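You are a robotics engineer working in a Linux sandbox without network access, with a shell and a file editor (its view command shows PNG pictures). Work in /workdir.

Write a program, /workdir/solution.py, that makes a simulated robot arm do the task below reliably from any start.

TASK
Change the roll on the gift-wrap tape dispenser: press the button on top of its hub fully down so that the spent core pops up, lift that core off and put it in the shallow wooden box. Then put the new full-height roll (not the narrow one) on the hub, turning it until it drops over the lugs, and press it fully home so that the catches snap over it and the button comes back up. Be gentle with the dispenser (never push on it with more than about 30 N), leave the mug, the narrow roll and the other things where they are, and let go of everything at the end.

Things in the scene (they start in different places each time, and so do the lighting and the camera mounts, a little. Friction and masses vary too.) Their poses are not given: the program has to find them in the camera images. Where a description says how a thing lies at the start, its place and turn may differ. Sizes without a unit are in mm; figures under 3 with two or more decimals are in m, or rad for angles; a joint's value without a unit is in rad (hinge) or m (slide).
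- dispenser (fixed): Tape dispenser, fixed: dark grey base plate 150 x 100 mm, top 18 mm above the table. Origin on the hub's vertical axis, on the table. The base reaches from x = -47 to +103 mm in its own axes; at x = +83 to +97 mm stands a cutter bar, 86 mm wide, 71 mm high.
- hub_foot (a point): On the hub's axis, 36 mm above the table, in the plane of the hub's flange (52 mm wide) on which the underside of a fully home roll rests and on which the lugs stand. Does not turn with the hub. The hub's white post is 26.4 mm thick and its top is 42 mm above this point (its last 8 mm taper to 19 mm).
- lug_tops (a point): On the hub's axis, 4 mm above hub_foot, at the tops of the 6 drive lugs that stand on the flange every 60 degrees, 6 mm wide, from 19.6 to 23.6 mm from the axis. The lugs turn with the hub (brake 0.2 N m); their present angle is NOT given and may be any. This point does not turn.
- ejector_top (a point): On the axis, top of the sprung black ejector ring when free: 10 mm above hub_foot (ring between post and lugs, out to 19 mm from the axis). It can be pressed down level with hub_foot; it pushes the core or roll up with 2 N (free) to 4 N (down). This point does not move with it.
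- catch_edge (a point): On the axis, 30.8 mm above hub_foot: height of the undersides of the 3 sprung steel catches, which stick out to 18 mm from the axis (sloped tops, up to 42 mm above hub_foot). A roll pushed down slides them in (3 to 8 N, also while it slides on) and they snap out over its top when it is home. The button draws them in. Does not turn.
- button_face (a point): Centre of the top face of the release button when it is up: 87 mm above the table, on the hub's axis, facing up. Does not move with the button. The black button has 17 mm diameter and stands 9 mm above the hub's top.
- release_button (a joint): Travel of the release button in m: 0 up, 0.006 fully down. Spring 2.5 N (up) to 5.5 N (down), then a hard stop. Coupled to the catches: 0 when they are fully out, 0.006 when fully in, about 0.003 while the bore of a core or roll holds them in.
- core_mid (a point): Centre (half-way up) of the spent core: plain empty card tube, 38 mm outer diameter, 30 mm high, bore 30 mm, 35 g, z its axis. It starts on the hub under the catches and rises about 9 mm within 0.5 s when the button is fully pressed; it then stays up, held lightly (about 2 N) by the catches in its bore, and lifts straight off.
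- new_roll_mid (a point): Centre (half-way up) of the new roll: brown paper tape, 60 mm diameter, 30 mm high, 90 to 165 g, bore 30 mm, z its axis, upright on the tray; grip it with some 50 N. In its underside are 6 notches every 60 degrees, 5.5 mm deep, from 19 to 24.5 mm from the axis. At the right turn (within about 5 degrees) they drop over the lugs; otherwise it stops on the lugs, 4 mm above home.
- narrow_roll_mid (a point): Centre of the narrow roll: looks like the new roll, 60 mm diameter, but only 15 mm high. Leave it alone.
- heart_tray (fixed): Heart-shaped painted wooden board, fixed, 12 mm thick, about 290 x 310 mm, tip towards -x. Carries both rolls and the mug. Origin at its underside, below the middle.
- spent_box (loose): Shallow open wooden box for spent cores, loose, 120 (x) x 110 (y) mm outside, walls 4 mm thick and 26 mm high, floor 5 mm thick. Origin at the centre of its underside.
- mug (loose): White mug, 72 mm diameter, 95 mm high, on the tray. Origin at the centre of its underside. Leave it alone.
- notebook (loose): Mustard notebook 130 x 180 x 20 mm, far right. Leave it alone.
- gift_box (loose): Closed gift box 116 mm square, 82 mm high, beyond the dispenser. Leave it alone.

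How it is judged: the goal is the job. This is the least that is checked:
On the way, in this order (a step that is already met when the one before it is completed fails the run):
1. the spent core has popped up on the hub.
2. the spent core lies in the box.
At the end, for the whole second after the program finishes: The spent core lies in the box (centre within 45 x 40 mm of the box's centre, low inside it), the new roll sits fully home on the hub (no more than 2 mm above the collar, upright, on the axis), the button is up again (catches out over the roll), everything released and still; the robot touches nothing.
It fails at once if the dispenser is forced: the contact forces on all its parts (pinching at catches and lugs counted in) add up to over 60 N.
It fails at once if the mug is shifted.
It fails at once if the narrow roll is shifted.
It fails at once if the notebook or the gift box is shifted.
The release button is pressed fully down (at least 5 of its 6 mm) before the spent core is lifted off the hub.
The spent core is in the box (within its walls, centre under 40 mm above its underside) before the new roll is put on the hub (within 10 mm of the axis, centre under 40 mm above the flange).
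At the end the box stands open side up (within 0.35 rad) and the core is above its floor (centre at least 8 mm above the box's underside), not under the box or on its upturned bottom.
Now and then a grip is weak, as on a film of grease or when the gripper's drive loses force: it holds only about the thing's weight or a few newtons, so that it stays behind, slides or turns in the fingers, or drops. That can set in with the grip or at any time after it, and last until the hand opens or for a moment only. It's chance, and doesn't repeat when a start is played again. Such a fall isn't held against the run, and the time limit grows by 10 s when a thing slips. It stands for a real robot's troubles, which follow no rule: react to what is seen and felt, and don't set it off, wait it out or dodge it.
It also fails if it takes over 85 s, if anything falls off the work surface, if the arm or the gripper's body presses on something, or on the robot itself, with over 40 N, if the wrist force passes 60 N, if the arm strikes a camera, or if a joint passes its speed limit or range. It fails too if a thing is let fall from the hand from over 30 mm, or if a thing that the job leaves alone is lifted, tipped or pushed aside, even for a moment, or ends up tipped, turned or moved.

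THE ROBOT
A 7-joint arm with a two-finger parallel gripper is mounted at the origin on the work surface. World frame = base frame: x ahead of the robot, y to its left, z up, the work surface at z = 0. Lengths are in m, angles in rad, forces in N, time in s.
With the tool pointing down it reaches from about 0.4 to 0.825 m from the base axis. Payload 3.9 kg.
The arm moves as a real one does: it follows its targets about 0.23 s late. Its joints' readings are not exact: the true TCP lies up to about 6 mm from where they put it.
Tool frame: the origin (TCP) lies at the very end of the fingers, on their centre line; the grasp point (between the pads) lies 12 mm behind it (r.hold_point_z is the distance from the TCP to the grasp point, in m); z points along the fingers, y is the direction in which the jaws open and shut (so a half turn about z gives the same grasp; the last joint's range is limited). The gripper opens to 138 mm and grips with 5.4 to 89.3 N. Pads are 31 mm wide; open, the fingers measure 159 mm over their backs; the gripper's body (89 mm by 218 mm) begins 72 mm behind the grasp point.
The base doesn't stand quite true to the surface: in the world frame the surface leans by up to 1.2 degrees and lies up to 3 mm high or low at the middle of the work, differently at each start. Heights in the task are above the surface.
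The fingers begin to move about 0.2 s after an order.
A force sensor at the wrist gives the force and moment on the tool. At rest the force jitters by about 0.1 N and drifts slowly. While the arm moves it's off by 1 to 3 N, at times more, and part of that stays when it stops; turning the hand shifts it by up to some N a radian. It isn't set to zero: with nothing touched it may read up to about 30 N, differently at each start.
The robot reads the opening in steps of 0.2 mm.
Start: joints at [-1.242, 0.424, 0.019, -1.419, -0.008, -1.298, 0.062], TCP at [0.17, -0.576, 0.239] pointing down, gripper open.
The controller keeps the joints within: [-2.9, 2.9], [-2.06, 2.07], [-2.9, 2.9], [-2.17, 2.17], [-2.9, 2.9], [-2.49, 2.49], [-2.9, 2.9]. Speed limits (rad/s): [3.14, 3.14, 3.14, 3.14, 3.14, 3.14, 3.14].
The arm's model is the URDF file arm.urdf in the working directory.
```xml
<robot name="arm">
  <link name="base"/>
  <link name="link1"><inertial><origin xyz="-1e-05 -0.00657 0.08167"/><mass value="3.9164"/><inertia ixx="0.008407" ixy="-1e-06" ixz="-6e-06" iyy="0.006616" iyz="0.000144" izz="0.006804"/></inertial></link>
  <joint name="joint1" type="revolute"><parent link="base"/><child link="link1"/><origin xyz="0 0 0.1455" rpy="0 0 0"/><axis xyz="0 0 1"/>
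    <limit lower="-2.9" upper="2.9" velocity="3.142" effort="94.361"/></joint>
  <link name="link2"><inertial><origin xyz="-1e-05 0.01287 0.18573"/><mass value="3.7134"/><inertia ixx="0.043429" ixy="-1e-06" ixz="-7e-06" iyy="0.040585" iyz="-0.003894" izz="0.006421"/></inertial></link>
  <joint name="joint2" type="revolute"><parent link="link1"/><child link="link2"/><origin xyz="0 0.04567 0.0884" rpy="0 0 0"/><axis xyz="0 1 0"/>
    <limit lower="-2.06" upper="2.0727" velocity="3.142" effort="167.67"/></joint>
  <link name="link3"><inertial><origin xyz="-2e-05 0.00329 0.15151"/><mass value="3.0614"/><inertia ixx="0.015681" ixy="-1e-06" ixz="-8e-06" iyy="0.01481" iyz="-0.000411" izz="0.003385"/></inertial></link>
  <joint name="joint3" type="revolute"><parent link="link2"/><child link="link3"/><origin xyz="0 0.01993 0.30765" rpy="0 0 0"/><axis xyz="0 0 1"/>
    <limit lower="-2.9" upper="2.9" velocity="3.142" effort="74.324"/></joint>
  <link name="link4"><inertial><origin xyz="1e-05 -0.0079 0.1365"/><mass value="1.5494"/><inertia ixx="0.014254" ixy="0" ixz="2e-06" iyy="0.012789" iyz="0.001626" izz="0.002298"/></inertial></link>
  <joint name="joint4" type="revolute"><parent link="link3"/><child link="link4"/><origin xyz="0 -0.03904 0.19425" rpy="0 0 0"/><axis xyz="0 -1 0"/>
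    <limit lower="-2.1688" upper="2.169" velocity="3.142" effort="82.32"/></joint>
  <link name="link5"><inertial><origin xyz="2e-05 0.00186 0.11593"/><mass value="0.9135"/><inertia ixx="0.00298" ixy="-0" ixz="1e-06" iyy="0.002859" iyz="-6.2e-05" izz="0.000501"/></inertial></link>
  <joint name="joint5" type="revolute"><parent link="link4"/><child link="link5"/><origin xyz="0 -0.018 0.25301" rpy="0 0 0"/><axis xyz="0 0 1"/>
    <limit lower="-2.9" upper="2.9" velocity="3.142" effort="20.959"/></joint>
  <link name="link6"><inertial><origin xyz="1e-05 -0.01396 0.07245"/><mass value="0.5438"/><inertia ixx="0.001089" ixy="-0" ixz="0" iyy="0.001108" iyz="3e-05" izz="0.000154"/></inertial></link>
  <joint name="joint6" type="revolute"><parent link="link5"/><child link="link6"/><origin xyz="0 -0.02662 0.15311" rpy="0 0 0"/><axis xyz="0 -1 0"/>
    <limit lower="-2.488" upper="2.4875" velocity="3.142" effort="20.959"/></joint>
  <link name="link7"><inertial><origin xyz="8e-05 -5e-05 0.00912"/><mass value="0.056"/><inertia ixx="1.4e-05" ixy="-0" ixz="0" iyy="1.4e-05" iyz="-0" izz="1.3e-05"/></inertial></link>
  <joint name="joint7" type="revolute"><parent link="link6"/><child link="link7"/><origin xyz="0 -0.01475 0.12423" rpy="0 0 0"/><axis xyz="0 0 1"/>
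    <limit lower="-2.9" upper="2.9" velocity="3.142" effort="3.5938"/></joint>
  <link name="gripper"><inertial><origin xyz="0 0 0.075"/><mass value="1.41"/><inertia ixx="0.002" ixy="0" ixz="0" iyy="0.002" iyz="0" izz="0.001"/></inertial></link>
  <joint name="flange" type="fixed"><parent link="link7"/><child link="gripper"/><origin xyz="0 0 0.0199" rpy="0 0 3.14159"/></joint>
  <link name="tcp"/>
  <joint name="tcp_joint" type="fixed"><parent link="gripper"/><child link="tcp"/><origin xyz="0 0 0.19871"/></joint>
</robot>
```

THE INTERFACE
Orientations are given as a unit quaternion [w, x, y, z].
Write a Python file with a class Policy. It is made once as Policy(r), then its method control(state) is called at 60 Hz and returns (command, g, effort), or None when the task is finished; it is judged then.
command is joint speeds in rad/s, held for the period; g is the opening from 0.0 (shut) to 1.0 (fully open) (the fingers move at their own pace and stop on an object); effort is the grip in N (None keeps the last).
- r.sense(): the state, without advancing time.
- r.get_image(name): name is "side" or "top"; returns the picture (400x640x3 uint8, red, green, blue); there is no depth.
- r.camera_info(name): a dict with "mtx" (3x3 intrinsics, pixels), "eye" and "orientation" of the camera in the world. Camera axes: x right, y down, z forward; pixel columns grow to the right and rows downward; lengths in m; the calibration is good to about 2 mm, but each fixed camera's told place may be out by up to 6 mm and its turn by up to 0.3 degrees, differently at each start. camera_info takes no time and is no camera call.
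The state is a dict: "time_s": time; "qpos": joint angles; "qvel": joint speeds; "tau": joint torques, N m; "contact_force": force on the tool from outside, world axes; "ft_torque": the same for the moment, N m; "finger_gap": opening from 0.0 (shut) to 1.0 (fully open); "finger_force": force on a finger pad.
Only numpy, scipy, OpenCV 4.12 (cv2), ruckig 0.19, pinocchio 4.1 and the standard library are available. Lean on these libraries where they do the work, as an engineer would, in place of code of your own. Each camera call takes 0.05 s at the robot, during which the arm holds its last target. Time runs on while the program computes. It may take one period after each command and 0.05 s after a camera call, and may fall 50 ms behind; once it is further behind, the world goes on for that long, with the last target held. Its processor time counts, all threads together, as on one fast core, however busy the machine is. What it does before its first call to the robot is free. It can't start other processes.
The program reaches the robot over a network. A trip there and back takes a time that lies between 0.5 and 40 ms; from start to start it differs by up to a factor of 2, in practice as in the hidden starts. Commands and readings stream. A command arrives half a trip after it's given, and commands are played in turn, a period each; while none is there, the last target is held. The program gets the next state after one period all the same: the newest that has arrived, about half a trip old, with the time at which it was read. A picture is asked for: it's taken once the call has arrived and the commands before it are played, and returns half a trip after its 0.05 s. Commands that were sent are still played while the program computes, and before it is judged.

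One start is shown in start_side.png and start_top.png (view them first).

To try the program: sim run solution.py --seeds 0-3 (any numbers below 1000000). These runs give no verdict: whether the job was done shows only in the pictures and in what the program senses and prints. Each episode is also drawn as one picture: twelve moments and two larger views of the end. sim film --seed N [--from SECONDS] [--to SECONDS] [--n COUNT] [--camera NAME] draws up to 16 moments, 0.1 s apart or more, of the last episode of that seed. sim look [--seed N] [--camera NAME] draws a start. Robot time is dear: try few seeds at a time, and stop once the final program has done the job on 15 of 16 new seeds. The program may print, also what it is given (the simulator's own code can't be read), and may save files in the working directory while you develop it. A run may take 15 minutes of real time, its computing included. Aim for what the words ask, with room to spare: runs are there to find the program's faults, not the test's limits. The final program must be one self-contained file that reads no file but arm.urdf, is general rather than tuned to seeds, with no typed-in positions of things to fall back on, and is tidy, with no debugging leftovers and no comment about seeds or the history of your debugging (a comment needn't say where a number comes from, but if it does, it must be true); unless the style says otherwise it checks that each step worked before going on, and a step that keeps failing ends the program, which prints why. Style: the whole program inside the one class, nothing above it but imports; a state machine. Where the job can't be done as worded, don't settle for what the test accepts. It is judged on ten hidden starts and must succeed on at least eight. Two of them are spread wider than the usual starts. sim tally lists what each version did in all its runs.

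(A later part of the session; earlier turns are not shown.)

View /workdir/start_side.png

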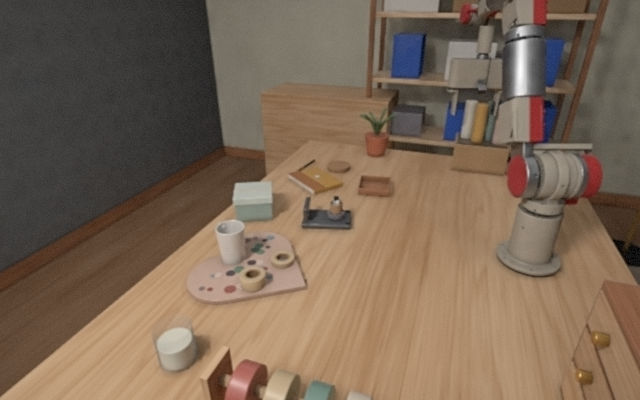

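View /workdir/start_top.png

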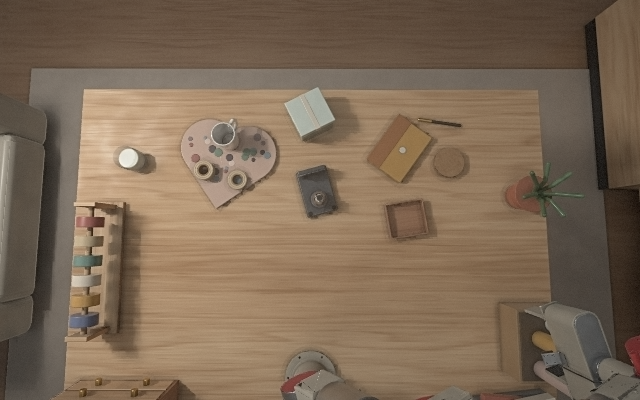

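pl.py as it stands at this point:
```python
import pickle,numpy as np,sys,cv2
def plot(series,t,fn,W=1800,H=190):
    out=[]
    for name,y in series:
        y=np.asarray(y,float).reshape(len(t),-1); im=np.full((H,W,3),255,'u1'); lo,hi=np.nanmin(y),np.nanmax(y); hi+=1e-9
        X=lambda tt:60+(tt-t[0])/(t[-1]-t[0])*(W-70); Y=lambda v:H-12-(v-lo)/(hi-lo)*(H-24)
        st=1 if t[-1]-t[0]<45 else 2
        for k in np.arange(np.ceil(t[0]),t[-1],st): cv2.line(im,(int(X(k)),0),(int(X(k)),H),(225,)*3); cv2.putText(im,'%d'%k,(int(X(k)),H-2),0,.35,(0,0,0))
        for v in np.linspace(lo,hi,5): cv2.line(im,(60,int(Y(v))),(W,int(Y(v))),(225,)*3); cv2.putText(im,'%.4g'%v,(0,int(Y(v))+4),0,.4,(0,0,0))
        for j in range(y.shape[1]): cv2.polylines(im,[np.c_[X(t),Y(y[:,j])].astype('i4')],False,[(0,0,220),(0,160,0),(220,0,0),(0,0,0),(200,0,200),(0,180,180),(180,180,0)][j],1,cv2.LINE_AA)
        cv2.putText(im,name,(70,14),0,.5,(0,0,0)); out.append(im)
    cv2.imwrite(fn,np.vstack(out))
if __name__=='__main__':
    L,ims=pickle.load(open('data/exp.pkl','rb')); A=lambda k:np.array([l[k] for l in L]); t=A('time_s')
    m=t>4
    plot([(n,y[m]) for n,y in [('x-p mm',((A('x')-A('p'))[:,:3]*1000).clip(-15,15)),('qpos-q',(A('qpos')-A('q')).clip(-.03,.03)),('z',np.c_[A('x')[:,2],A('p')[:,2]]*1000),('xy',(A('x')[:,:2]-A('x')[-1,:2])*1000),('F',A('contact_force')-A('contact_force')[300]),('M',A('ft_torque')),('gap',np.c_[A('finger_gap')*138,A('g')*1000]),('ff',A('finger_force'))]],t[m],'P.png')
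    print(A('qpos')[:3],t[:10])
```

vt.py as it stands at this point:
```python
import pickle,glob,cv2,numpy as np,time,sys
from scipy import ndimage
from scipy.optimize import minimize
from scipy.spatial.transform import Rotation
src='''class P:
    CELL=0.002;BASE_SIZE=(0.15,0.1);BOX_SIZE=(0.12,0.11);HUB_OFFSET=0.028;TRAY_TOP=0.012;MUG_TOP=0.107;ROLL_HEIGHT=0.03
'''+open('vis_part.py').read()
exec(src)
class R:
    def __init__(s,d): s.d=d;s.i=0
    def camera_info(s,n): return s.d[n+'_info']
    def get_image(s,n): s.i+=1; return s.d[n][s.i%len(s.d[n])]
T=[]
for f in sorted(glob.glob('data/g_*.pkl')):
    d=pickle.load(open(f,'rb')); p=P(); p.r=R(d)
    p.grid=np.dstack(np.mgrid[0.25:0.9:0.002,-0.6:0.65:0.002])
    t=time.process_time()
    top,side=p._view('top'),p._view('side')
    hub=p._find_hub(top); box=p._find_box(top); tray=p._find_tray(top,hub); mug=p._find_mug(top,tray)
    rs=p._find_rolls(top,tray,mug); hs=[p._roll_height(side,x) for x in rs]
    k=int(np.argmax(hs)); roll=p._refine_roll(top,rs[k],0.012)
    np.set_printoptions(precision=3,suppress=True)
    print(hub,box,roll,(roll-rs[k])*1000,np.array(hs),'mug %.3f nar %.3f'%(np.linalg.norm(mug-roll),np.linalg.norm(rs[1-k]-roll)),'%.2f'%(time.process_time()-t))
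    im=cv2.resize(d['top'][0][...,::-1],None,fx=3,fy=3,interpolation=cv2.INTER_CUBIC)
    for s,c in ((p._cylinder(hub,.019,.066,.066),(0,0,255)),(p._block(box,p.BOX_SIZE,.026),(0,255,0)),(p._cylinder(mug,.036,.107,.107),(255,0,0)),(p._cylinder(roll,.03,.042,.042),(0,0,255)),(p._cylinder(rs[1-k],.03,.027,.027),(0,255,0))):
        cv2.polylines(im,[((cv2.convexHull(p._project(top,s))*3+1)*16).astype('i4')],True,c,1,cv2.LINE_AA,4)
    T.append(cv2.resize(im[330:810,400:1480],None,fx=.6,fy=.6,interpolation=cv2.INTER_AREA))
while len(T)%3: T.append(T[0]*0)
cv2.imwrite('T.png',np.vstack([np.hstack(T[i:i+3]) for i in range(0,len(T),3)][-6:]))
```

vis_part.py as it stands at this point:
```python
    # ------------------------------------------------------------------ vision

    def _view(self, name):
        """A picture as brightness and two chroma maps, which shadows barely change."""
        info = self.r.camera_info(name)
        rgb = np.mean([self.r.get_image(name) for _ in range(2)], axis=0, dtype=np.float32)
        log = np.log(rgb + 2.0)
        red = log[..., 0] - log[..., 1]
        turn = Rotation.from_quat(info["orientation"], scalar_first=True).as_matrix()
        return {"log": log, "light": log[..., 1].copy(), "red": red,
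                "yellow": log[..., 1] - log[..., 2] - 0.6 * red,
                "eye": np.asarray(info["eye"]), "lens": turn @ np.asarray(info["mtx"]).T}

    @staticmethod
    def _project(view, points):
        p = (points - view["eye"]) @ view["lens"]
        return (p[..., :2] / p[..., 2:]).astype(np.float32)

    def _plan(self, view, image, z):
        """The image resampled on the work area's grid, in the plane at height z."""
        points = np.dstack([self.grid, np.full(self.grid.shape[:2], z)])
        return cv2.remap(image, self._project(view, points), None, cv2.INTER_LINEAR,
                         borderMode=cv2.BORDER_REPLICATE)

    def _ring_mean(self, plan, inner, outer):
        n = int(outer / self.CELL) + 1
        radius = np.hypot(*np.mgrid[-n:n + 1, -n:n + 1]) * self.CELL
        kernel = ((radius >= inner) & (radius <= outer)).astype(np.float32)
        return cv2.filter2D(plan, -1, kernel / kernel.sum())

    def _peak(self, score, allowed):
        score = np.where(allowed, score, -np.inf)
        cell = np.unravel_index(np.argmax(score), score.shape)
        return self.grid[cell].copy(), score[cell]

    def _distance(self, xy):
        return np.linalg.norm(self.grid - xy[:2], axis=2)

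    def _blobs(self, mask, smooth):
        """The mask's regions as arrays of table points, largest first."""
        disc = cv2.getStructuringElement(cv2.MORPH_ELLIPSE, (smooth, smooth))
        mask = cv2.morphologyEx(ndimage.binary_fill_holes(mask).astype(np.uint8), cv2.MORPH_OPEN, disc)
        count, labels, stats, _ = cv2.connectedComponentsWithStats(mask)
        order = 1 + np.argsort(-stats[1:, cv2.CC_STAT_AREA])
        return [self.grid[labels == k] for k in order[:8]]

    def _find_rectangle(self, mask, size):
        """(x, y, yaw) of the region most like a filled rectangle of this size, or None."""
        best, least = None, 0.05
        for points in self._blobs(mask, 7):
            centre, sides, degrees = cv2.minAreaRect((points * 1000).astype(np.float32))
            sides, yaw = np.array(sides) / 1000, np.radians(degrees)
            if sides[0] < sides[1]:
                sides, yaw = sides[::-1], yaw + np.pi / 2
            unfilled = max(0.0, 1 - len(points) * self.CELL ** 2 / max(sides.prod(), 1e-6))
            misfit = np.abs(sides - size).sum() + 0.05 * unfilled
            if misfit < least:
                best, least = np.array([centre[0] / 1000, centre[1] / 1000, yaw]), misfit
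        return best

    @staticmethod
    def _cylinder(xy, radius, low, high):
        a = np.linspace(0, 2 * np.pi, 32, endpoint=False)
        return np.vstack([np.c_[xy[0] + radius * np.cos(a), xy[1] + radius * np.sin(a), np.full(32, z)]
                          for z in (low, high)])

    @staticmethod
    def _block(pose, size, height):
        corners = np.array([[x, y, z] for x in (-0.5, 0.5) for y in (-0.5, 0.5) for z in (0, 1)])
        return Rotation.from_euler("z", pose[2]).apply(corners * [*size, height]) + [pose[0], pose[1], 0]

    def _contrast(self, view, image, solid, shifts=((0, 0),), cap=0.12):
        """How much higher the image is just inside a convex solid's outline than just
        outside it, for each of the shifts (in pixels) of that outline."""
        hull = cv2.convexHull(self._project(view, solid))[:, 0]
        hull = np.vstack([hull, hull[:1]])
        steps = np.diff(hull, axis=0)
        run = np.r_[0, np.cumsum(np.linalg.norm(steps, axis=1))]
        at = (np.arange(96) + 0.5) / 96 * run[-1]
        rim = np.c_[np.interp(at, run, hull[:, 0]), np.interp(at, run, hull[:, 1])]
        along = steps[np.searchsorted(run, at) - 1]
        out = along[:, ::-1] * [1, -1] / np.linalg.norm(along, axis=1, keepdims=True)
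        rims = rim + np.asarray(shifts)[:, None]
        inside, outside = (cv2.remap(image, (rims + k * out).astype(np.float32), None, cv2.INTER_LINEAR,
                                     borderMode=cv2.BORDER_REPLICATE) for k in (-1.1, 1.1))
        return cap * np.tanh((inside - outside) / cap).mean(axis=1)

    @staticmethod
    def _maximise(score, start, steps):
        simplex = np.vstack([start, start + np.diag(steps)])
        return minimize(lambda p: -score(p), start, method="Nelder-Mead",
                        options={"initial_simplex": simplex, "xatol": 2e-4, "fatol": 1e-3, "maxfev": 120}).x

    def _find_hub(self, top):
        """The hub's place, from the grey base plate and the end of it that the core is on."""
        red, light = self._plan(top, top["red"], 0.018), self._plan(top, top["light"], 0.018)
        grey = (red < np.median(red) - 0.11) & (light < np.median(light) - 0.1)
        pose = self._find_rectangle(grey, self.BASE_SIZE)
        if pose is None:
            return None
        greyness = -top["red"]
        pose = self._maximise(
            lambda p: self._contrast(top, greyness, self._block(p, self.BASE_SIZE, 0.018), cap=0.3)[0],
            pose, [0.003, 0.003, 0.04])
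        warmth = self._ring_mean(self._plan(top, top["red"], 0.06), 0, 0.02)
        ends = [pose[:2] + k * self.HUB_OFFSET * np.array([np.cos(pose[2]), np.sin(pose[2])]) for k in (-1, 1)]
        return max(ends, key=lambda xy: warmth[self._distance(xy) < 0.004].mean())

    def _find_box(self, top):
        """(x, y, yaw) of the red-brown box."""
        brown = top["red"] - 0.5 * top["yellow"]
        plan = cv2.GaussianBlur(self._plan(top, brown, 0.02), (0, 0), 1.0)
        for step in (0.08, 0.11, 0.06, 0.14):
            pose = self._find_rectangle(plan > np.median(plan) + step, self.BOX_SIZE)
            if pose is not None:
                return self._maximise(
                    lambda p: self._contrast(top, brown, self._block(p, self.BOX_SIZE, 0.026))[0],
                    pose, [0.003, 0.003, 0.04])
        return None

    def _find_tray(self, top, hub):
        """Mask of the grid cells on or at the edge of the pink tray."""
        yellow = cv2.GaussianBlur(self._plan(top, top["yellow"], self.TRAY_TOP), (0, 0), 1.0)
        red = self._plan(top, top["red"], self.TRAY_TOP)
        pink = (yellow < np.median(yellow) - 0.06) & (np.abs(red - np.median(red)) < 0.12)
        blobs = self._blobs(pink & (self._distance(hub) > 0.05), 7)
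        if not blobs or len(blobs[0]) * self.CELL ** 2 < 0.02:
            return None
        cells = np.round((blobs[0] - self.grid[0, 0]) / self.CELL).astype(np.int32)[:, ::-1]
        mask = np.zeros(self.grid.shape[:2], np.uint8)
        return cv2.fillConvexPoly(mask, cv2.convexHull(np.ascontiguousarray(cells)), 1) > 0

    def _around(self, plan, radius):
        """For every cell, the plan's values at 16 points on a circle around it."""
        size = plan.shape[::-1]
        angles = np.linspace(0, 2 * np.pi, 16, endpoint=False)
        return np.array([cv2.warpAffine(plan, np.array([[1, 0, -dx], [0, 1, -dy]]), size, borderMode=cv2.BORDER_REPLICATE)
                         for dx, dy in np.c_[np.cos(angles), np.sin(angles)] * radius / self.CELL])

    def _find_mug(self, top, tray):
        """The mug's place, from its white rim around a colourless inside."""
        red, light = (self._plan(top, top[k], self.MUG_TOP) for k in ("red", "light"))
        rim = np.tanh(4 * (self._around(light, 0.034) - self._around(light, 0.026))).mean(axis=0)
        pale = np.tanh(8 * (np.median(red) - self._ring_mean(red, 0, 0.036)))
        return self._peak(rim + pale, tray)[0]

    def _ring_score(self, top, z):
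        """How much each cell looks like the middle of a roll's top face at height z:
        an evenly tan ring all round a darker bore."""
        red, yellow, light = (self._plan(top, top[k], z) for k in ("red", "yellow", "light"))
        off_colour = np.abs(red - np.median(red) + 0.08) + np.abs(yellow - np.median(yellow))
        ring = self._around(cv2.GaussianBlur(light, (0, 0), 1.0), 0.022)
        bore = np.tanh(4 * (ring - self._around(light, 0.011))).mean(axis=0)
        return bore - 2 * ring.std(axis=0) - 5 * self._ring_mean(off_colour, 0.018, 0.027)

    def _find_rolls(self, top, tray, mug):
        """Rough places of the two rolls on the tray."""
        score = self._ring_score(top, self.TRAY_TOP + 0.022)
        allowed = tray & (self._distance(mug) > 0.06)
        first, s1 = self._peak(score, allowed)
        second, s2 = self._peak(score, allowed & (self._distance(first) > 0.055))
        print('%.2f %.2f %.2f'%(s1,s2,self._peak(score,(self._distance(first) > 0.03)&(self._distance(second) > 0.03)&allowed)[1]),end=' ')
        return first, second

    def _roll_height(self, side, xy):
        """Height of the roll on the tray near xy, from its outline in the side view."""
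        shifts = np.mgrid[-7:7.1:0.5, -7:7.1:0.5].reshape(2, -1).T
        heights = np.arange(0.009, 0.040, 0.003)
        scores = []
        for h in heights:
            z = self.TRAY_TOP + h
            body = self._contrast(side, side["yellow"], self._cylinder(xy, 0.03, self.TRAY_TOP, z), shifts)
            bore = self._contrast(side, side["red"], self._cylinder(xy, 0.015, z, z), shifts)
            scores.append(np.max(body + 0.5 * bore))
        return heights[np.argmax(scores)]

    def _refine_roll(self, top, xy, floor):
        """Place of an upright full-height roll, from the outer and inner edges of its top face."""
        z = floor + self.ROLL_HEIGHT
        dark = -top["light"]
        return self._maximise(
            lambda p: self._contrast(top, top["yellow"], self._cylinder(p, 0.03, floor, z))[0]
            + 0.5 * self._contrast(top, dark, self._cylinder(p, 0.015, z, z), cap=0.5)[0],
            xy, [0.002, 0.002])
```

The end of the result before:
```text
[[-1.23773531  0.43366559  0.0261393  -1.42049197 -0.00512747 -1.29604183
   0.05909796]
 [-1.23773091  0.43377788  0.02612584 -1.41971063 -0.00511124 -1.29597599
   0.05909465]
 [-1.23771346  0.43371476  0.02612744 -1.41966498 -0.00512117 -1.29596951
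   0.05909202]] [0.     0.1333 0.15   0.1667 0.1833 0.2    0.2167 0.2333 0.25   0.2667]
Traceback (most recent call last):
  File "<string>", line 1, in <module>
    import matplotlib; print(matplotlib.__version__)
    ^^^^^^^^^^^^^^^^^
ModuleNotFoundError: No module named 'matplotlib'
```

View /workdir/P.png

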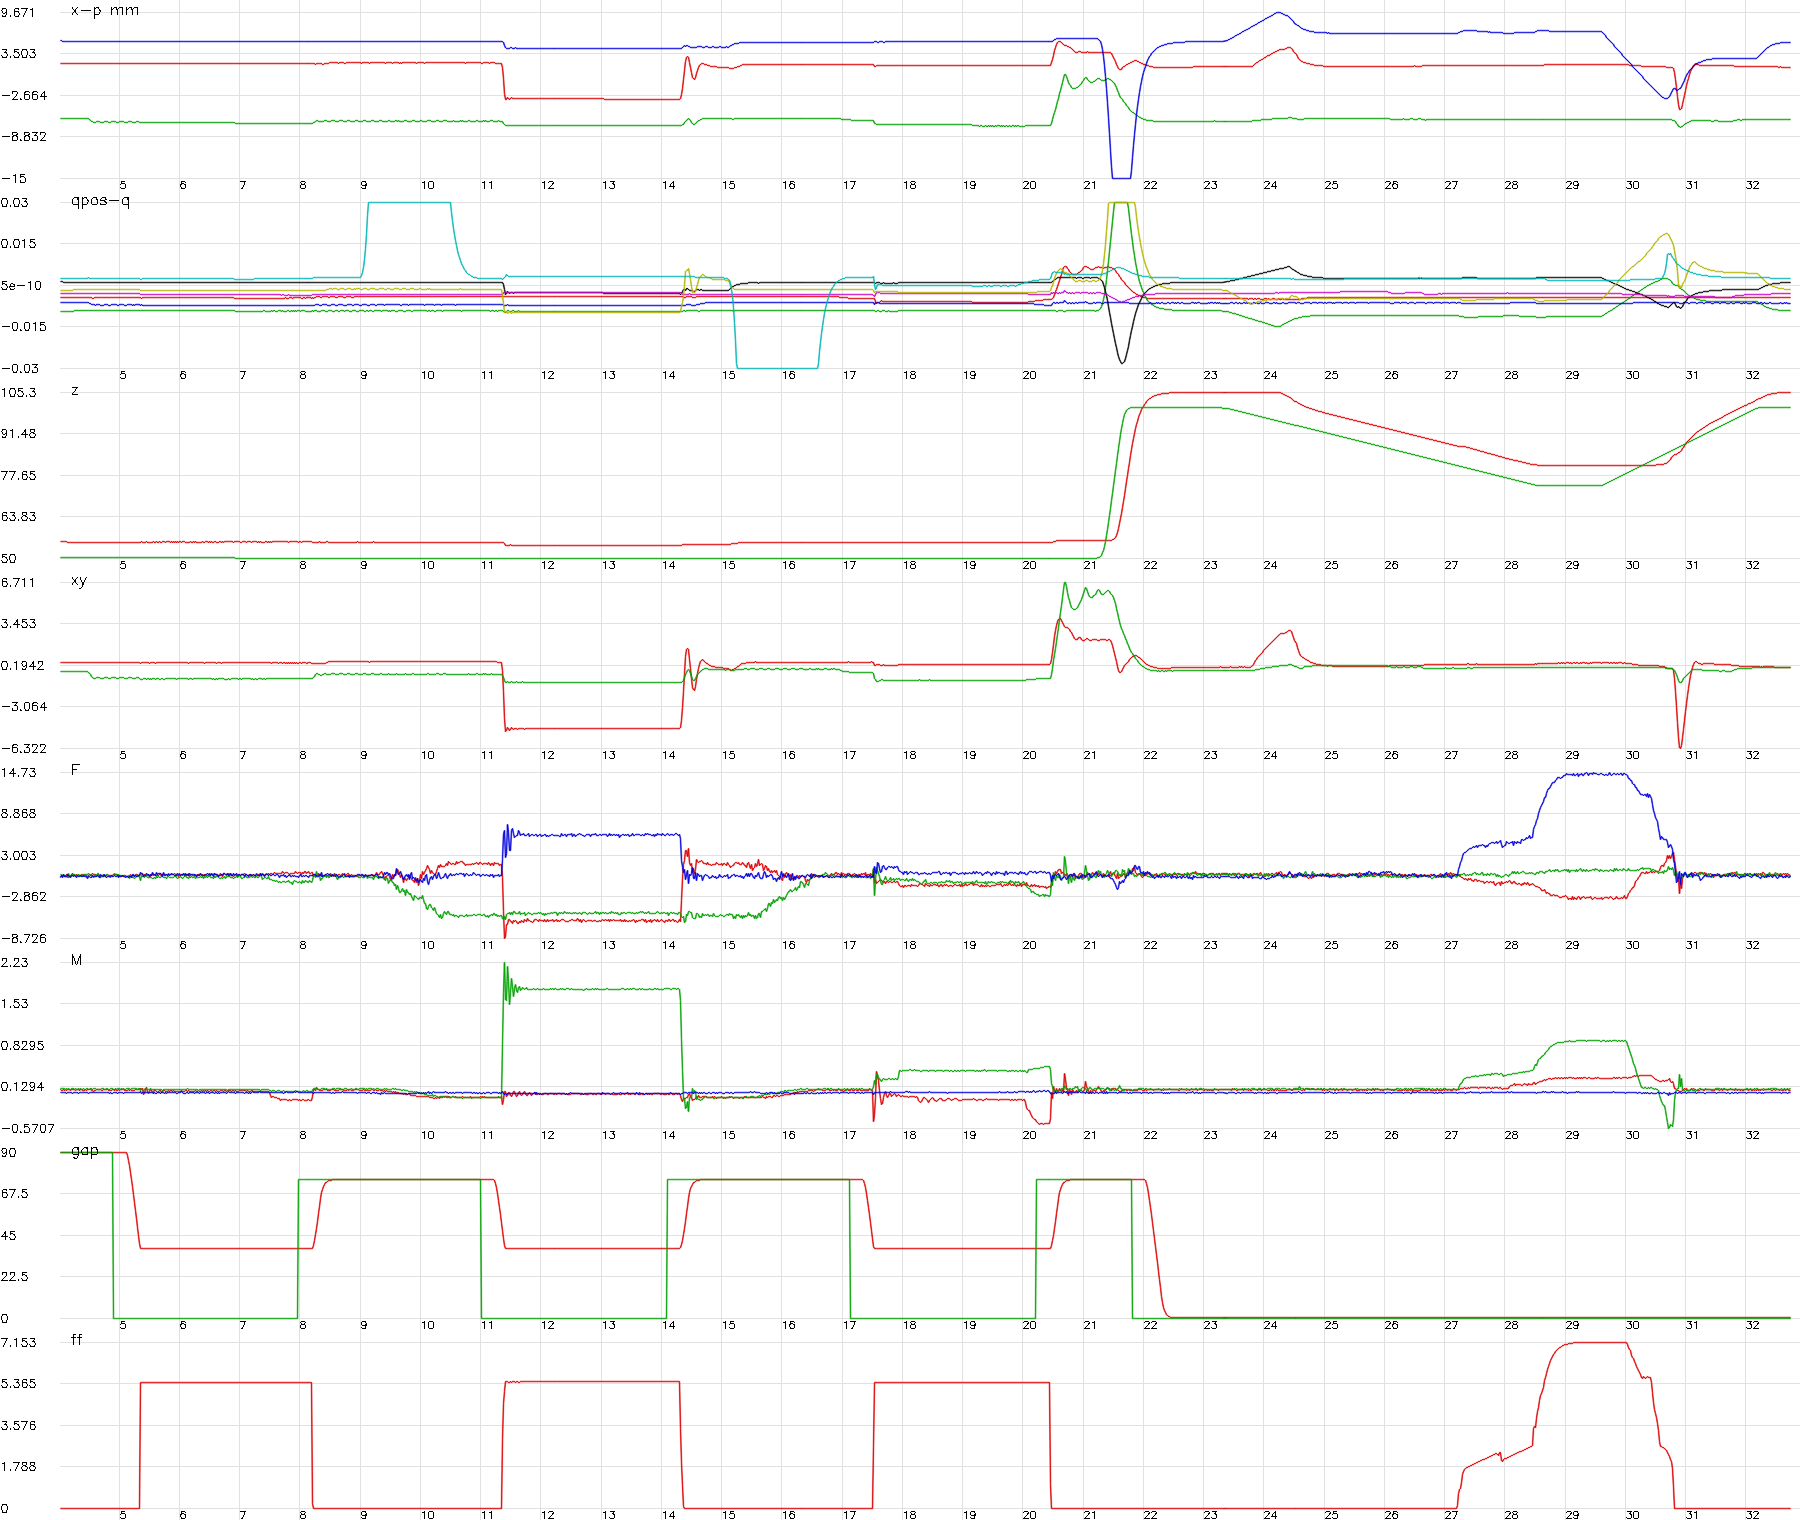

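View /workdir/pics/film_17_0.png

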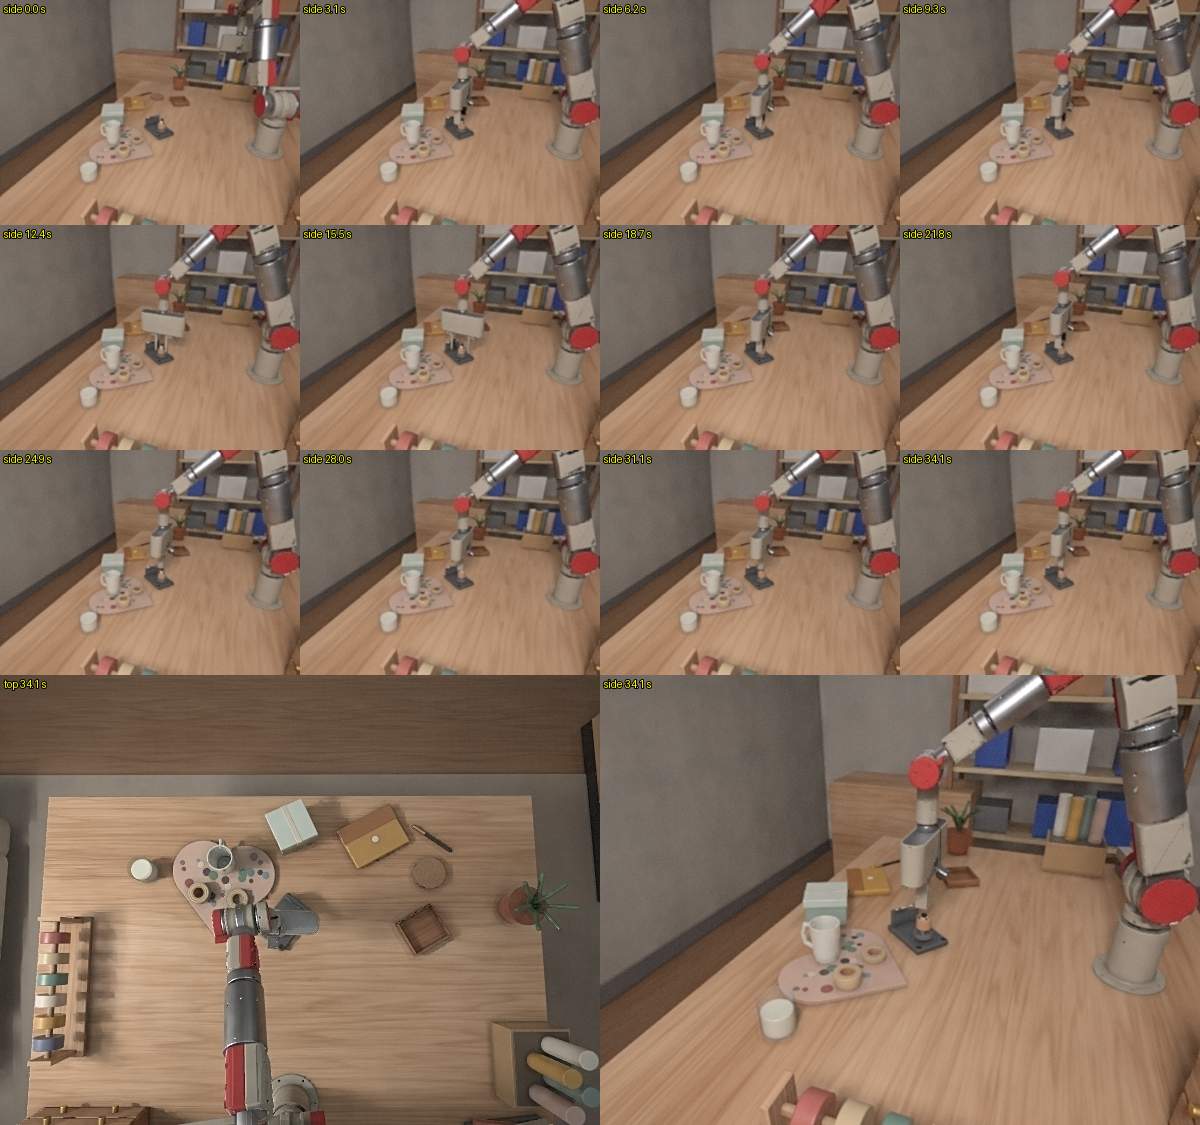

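```bash
cd /workdir; cat > p2.py <<'E'
from pl import *
import pinocchio as pin
L,ims=pickle.load(open('data/exp.pkl','rb')); A=lambda k:np.array([l[k] for l in L]); t=A('time_s')
nom=np.array([-1.242, 0.424, 0.019, -1.419, -0.008, -1.298, 0.062]); off=nom-A('qpos')[0]
m=(t>13.5)
model=pin.buildModelFromUrdf('arm.urdf'); d=model.createData()
G=np.array([pin.computeGeneralizedGravity(model,d,q).copy() for q in A('qpos')])
S=[]
for j in (0,1,3,5):
    S+= [('j%d pos, cmd mrad'%(j+1),1000*(np.c_[A('qpos')[:,j],A('q')[:,j]+off[j]]-A('qpos')[900,j])[m]),('err',(1000*(A('qpos')-A('q')-off)[m,j]).clip(-15,15)),('tau-g',(A('tau')-G)[m,j])]
plot(S,t[m],'P.png',H=150)
np.set_printoptions(precision=4,suppress=True,linewidth=150)
for i in list(range(0,30,3))+[260,300,600]: print(t[i],A('qpos')[i]-A('q')[i]-off)
E
python3 p2.py
```

View /workdir/P.png

```text
0.0 [ 0.001   0.0155  0.0071  0.0081  0.0091 -0.0103 -0.008 ]
0.1667 [ 0.0007  0.0159  0.0071  0.0096  0.0091 -0.0104 -0.0079]
0.2167 [-0.0013  0.0182  0.0072  0.0132  0.0091 -0.0121 -0.0069]
0.2667 [-0.0067  0.0239  0.0072  0.0236  0.0076 -0.0163 -0.0029]
0.3167 [-0.0172  0.0333  0.0072  0.0427  0.0056 -0.0222  0.0029]
0.3667 [-0.0329  0.0453  0.0064  0.0694  0.0036 -0.0285  0.0098]
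0.4167 [-0.0542  0.0597  0.0054  0.0988  0.0017 -0.0388  0.0179]
0.4667 [-0.0822  0.0758  0.0043  0.1284  0.0007 -0.0528  0.0261]
0.5167 [-0.1101  0.0927 -0.0036  0.1578 -0.0016 -0.0648  0.0313]
0.5667 [-0.1393  0.1064 -0.0105  0.1827 -0.0049 -0.0764  0.036 ]
4.45 [-0.0004  0.0003  0.0009 -0.0005 -0.0003  0.0002 -0.0004]
5.1167 [-0.0004  0.0003 -0.0001 -0.0005 -0.0003  0.0002 -0.0004]
10.1167 [-0.      0.0003 -0.0001 -0.0005 -0.0005  0.0005  0.3279]
```

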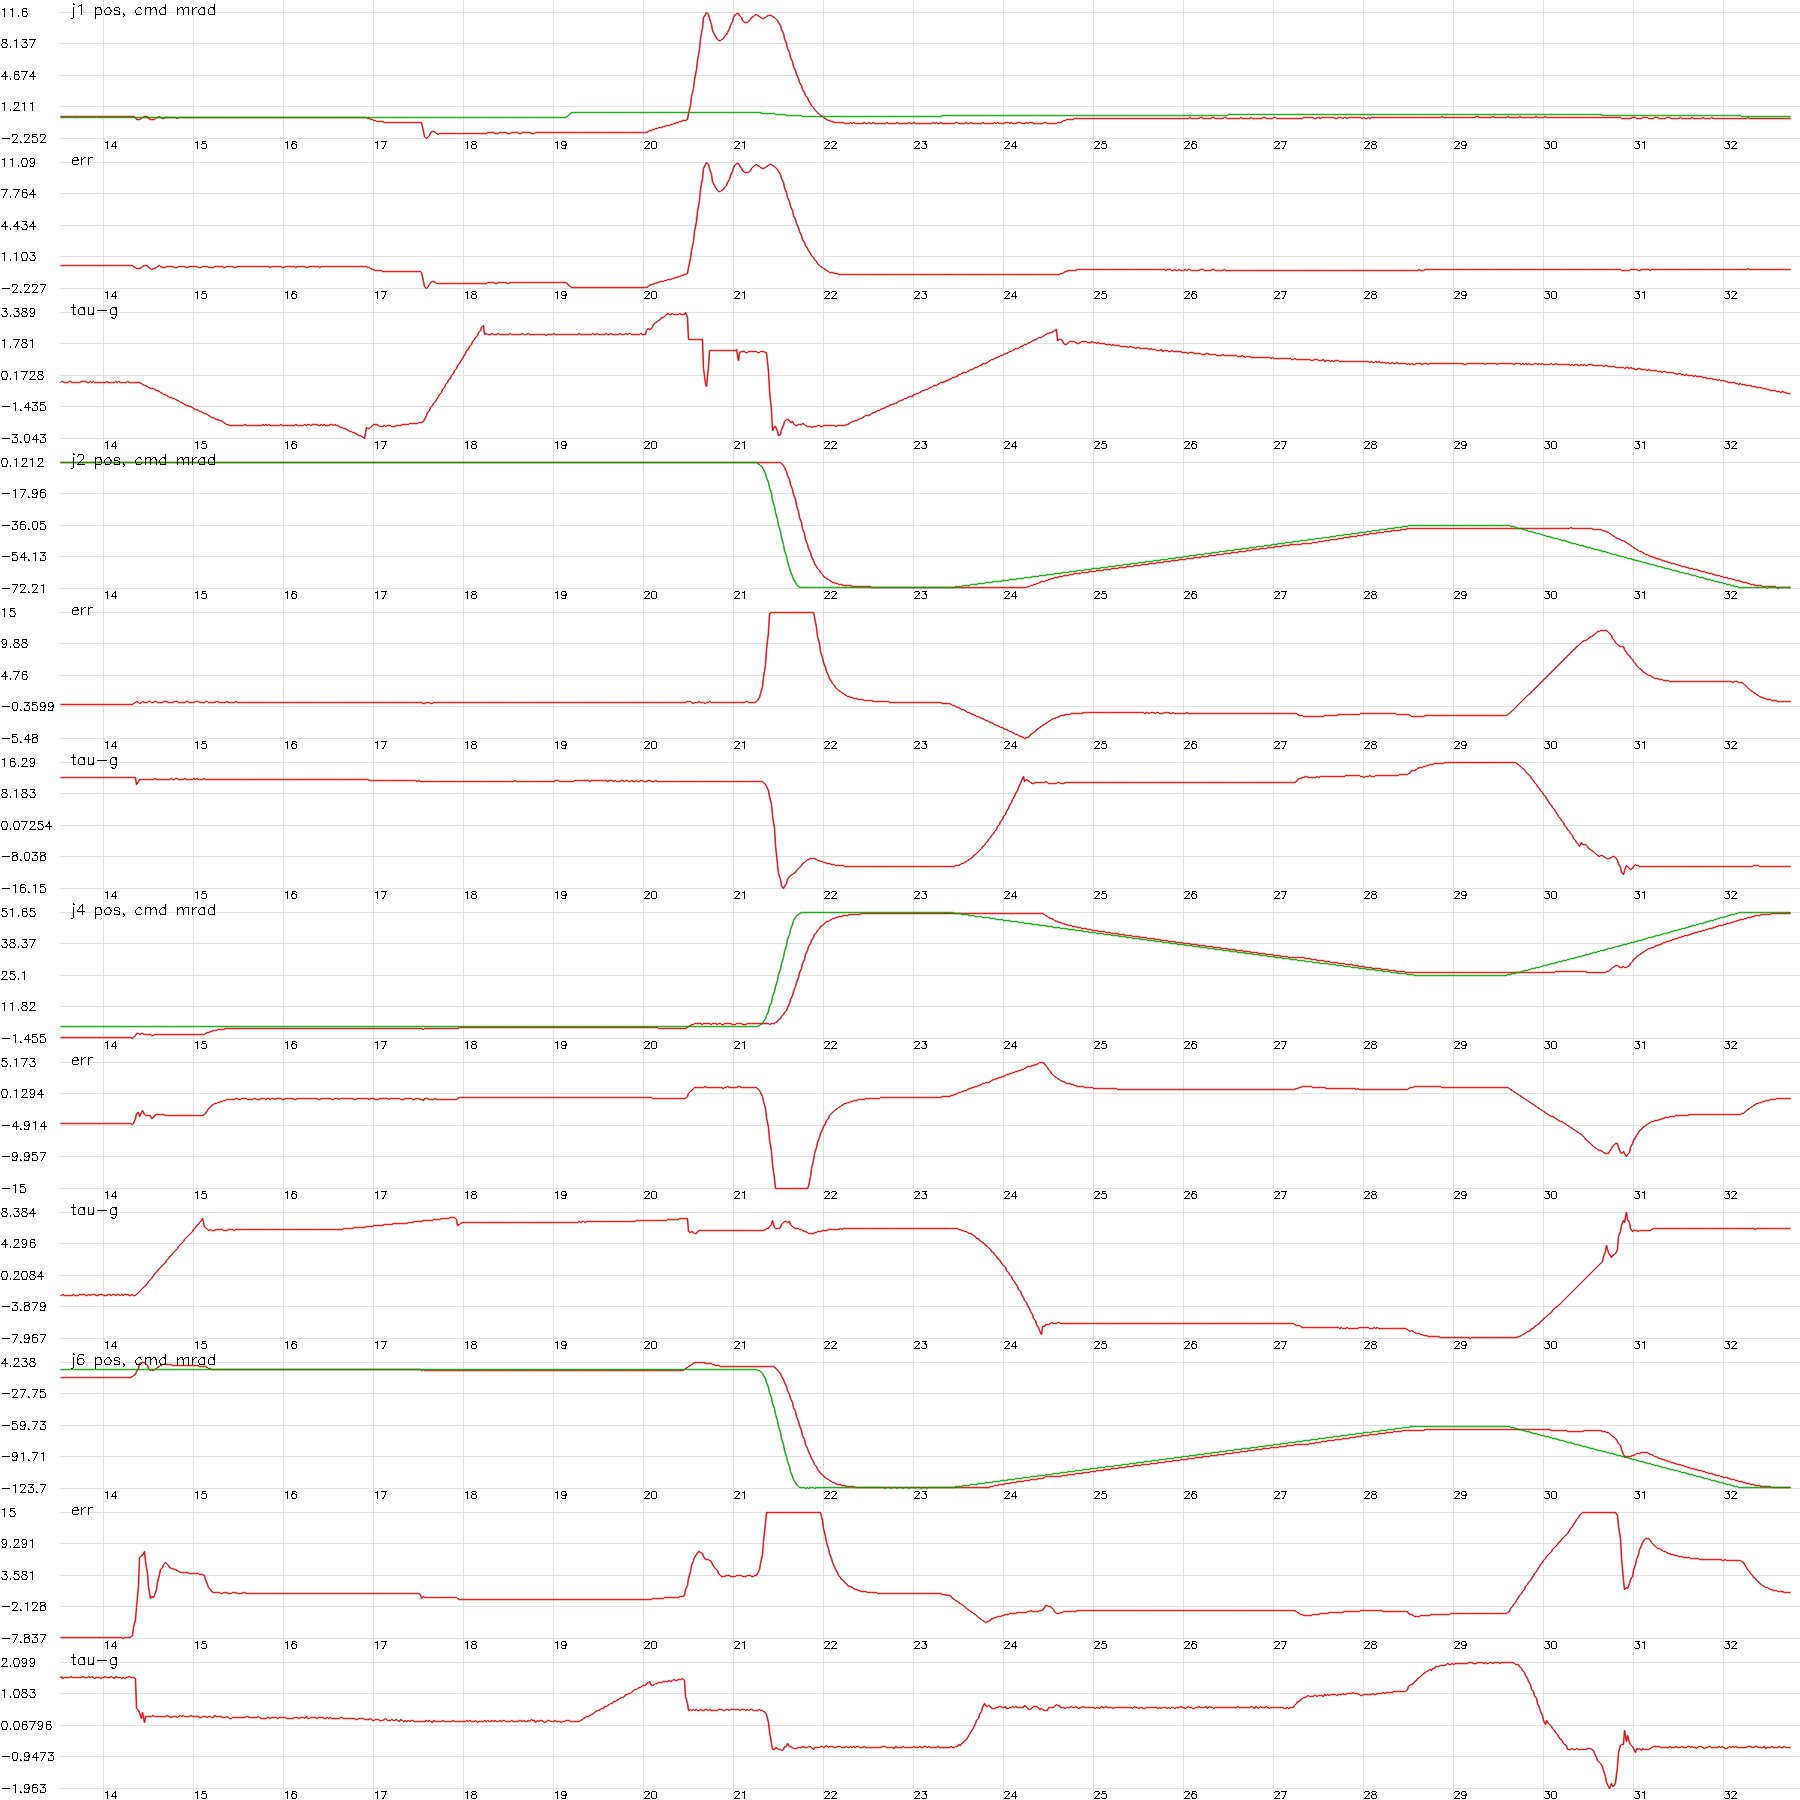

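```bash
cd /workdir; cat > p3.py <<'E'
from pl import *
from scipy.optimize import least_squares
L,ims=pickle.load(open('data/exp.pkl','rb')); A=lambda k:np.array([l[k] for l in L]); t=A('time_s')
nom=np.array([-1.242, 0.424, 0.019, -1.419, -0.008, -1.298, 0.062]); off=nom-A('qpos')[0]
def sim(u,d,a,b):
    tt=np.arange(0,len(u)/60,0.002); v=np.interp(tt-d,np.arange(len(u))/60,u); x=y=v[0]; o=[]
    for w in v: x+=(w-x)*(1-np.exp(-.002/a)); y+=(x-y)*(1-np.exp(-.002/b)); o.append(y)
    return np.interp(np.arange(len(u))/60,tt,o)
for j,sl in ((0,slice(1,250)),(3,slice(1,250)),(5,slice(1,250)),(6,slice(500,700))):
    u=A('q')[sl,j]+off[j]; y=A('qpos')[sl,j]
    r=least_squares(lambda p:(sim(u,*p)-y)[25:],[.05,.15,.02],bounds=(1e-3,1)); print(j,r.x,np.abs(r.fun).max())
F=A('contact_force'); np.set_printoptions(precision=2,suppress=True,linewidth=150)
for i in list(range(0,260,20))+list(range(510,670,12))+list(range(870,1030,20)): print('%.2f'%t[i],'%.2f %.2f'%(A('x')[i,3],A('qpos')[i,6]),F[i],A('ft_torque')[i])
cv2.imwrite('Z.png',cv2.resize(np.hstack([i[90:260,280:420,::-1] for i in ims]),None,fx=5,fy=5,interpolation=cv2.INTER_CUBIC))
m=(t>27)&(t<29); print(np.c_[t,A('x')[:,2]*1000,A('p')[:,2]*1000,F[:,2]-F[1500,2],A('finger_force')][m][::5])
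E
python3 p3.py
```

View /workdir/Z.png

```text
0 [0.1181908  0.13490861 0.001     ] 0.007856807436390723
3 [0.04643629 0.10840345 0.10840547] 0.00707373433398395
5 [0.09695105 0.16498247 0.00100041] 0.006923159025400749
6 [0.05564708 0.09803701 0.0980376 ] 0.003370987934090852
0.00 -1.27 0.06 [ 2.71  5.09 -8.52] [ 0.17 -0.01  0.05]
0.45 -1.27 0.06 [ 2.95  4.85 -8.  ] [ 0.19 -0.01  0.04]
0.78 -1.11 0.03 [-0.11  4.23 -8.42] [0.12 0.05 0.03]
1.12 -0.77 0.05 [-0.49  5.52 -8.87] [0.15 0.06 0.03]
1.45 -0.43 0.14 [-0.52  3.05 -8.37] [0.14 0.07 0.04]
1.78 -0.14 0.19 [-1.32  5.93 -9.6 ] [ 0.24 -0.09  0.04]
2.12 -0.05 0.19 [-1.8   3.55 -8.84] [0.1  0.08 0.03]
2.45 -0.04 0.19 [-1.84  3.48 -9.2 ] [0.07 0.09 0.03]
2.78 -0.03 0.19 [ 0.84  3.71 -9.49] [ 0.09 -0.04  0.03]
3.12 -0.03 0.19 [-1.23  3.27 -9.53] [0.08 0.08 0.02]
3.45 -0.03 0.19 [-1.87  3.32 -8.98] [0.07 0.08 0.02]
3.78 -0.03 0.19 [-1.74  3.04 -9.09] [0.08 0.09 0.03]
4.12 -0.03 0.19 [-1.67  3.19 -9.01] [0.07 0.1  0.02]
8.62 -0.03 0.19 [-1.81  2.82 -8.87] [0.06 0.09 0.03]
8.82 -0.03 0.19 [-1.8   3.43 -9.11] [0.08 0.09 0.02]
9.02 -0.03 0.19 [-1.67  3.21 -8.79] [0.07 0.09 0.03]
9.22 -0.03 0.19 [-1.81  2.83 -8.88] [0.06 0.09 0.03]
9.42 0.07 0.09 [-1.87  2.7  -8.68] [0.05 0.09 0.01]
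9.62 0.31 -0.16 [-0.96  1.94 -8.5 ] [0.03 0.07 0.01]
9.82 0.65 -0.49 [-1.8  0.7 -9.4] [0.01 0.05 0.01]
10.02 1.00 -0.84 [-2.11  0.08 -9.78] [-0.04  0.03  0.02]
10.22 1.32 -1.16 [-1.5  -1.54 -8.98] [-0.07 -0.03  0.04]
10.42 1.48 -1.32 [-0.37 -1.96 -8.56] [-0.04 -0.05  0.04]
10.62 1.53 -1.37 [-0.06 -2.38 -8.72] [-0.05 -0.05  0.02]
10.82 1.54 -1.38 [-0.15 -2.3  -8.83] [-0.05 -0.06  0.03]
11.02 1.54 -1.38 [-0.03 -2.29 -8.87] [-0.05 -0.06  0.01]
11.22 1.54 -1.38 [-0.28 -2.07 -9.14] [-0.06 -0.05  0.02]
14.62 1.54 -1.38 [ 0.16 -2.11 -8.76] [-0.02 -0.09  0.01]
14.95 1.54 -1.38 [-0.15 -2.38 -9.18] [-0.06 -0.06  0.02]
15.28 1.54 -1.38 [ 0.03 -2.21 -8.97] [-0.05 -0.06  0.02]
15.62 1.35 -1.19 [ 0.47 -2.08 -8.41] [-0.05 -0.03  0.03]
15.95 0.83 -0.67 [-1.79  0.26 -9.09] [-0.04  0.03  0.01]
16.28 0.25 -0.09 [-2.09  1.75 -9.31] [0.03 0.08 0.01]
16.62 -0.01 0.16 [-1.81  3.09 -9.04] [0.07 0.08 0.01]
16.95 -0.03 0.19 [-1.53  3.2  -9.03] [0.08 0.08 0.02]
[[27.02 88.28 81.75  0.34  0.  ]
 [27.1  87.87 81.33  0.    0.  ]
 [27.18 87.45 80.92  0.18  0.  ]
 [27.27 87.21 80.5   1.99  0.83]
 [27.35 87.03 80.08  3.35  1.72]
 [27.43 86.61 79.67  3.91  1.83]
 [27.52 86.12 79.25  4.22  1.94]
 [27.6  85.63 78.83  4.36  2.04]
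 [27.68 85.15 78.42  4.07  2.14]
 [27.77 84.69 78.    4.65  2.23]
 [27.85 84.25 77.58  4.82  2.33]
 [27.93 83.8  77.17  4.98  2.37]
 [28.02 83.26 76.75  4.28  2.14]
 [28.1  82.88 76.33  4.78  2.24]
 [28.18 82.48 75.92  4.73  2.34]
 [28.27 82.07 75.5   4.67  2.43]
 [28.35 81.68 75.08  5.16  2.53]
 [28.43 81.26 74.67  5.37  2.63]
 [28.52 81.03 74.25  7.36  3.47]
 [28.6  80.94 74.    9.68  4.83]
 [28.68 80.87 74.   11.64  5.79]
 [28.77 80.84 74.   12.96  6.43]
 [28.85 80.82 74.   13.61  6.78]
 [28.93 80.8  74.   13.93  6.96]]
```

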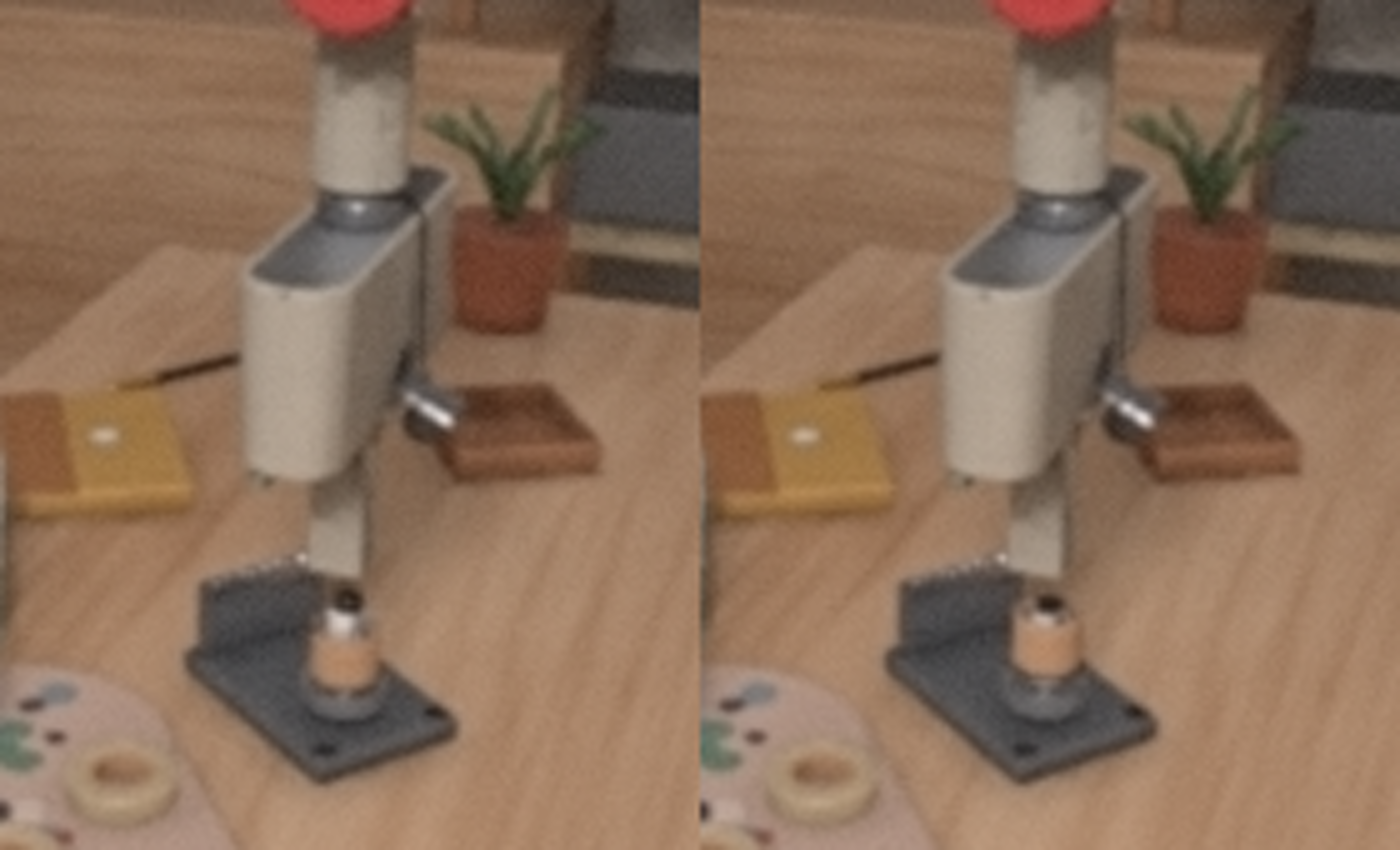

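```bash
cd /workdir; python3 - <<'E'
s=open('vis_part.py').read()
s=s.replace('''    def _ring_score(self, top, z):''','''    def _ring_score(self, top, z, tray):''')
s=s.replace("off_colour = np.abs(red - np.median(red) + 0.08) + np.abs(yellow - np.median(yellow))","off_colour = np.abs(red - np.median(red[tray]) + 0.04) + np.abs(yellow - np.median(yellow[tray]) - 0.16)")
s=s.replace("self.TRAY_TOP + 0.022)\n        allowed","self.TRAY_TOP + 0.022, tray)\n        allowed")
open('vis_part.py','w').write(s)
v=open('vt.py').read()
v=v.replace("    im=cv2","    zz=.042;print('    col',[round(float(p._ring_mean(p._plan(top,top[c],zz),.018,.027)[p._distance(roll)<.003].mean()-np.median(p._plan(top,top[c],zz)[tray])),3) for c in ('red','yellow')],[round(float(np.median(p._plan(top,top[c],zz))-np.median(p._plan(top,top[c],zz)[tray])),3) for c in ('red','yellow')])\n    im=cv2")
open('vt.py','w').write(v)
E
OMP_NUM_THREADS=1 python3 vt.py | paste - -
```

```text
0.41 -0.39 -0.45 [0.495 0.043] [ 0.493 -0.38   2.099] [0.592 0.233] [ 0.379 -0.555] [0.015 0.027] mug 0.106 nar 0.076 0.78	    col [-0.012, 0.031] [0.058, 0.074]
0.45 0.29 -0.15 [0.447 0.093] [ 0.487 -0.239  0.812] [0.633 0.228] [-2.661 -1.994] [0.027 0.012] mug 0.114 nar 0.134 0.64	    col [-0.023, 0.074] [0.032, 0.124]
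0.51 0.43 -0.13 [ 0.536 -0.088] [ 0.448 -0.406  2.97 ] [0.591 0.169] [-1.428 -3.489] [0.03  0.015] mug 0.113 nar 0.147 0.63	    col [-0.025, 0.087] [0.041, 0.125]
0.48 0.46 -0.42 [ 0.552 -0.078] [ 0.568 -0.411  1.861] [0.557 0.319] [-0.586 -3.194] [0.015 0.03 ] mug 0.100 nar 0.139 0.64	    col [-0.024, 0.074] [0.03, 0.11]
0.49 0.42 -0.33 [0.494 0.057] [ 0.503 -0.382  0.233] [0.505 0.475] [-1.262 -4.954] [0.027 0.012] mug 0.112 nar 0.156 0.66	    col [-0.018, 0.085] [0.016, 0.112]
0.49 0.46 -0.15 [ 0.512 -0.114] [ 0.436 -0.354  2.79 ] [0.618 0.086] [-1.959 -2.164] [0.03  0.015] mug 0.115 nar 0.129 0.62	    col [-0.03, 0.08] [0.04, 0.098]
0.49 0.47 -0.11 [0.547 0.053] [ 0.495 -0.294  1.005] [0.611 0.277] [-0.567 -3.479] [0.03  0.015] mug 0.103 nar 0.105 0.66	    col [-0.028, 0.081] [0.041, 0.11]
0.51 0.48 -0.10 [0.584 0.046] [ 0.416 -0.263  2.566] [0.369 0.319] [ 1.053 -2.602] [0.03  0.015] mug 0.137 nar 0.119 0.69	    col [-0.026, 0.085] [0.037, 0.094]
0.48 0.45 -0.14 [0.465 0.001] [ 0.395 -0.336  1.732] [0.507 0.217] [ 2.577 -2.656] [0.027 0.015] mug 0.089 nar 0.104 0.64	    col [-0.028, 0.083] [0.044, 0.094]
0.50 0.47 -0.12 [ 0.659 -0.062] [ 0.409 -0.291  1.382] [0.509 0.097] [-2.596 -3.095] [0.03  0.015] mug 0.099 nar 0.149 0.68	    col [-0.034, 0.085] [0.053, 0.089]
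0.43 0.41 -0.09 [ 0.535 -0.073] [ 0.42  -0.293  0.636] [0.451 0.377] [-1.149 -3.292] [0.027 0.018] mug 0.093 nar 0.105 0.64	    col [-0.022, 0.073] [0.044, 0.113]
0.44 0.44 -0.14 [0.455 0.063] [ 0.434 -0.435  1.047] [0.568 0.261] [-1.542 -3.443] [0.03  0.015] mug 0.102 nar 0.088 0.69	    col [-0.024, 0.077] [0.051, 0.104]
0.40 0.35 -0.18 [0.458 0.014] [ 0.628 -0.24   2.818] [0.654 0.231] [-2.291 -2.801] [0.03  0.012] mug 0.114 nar 0.119 0.70	    col [-0.016, 0.072] [0.046, 0.117]
0.45 0.16 -0.09 [0.556 0.1  ] [ 0.533 -0.247  0.265] [0.579 0.422] [-2.737 -2.349] [0.033 0.012] mug 0.092 nar 0.100 0.71	    col [-0.024, 0.078] [0.039, 0.105]
0.42 0.41 -0.17 [ 0.575 -0.093] [ 0.462 -0.28   3.022] [0.605 0.157] [-1.214 -2.916] [0.012 0.03 ] mug 0.101 nar 0.167 0.74	    col [-0.029, 0.086] [0.02, 0.114]
0.38 0.37 -0.11 [0.429 0.016] [ 0.379 -0.249  2.489] [0.518 0.282] [-0.269 -3.573] [0.027 0.012] mug 0.110 nar 0.113 0.72	    col [-0.012, 0.075] [0.026, 0.109]
```

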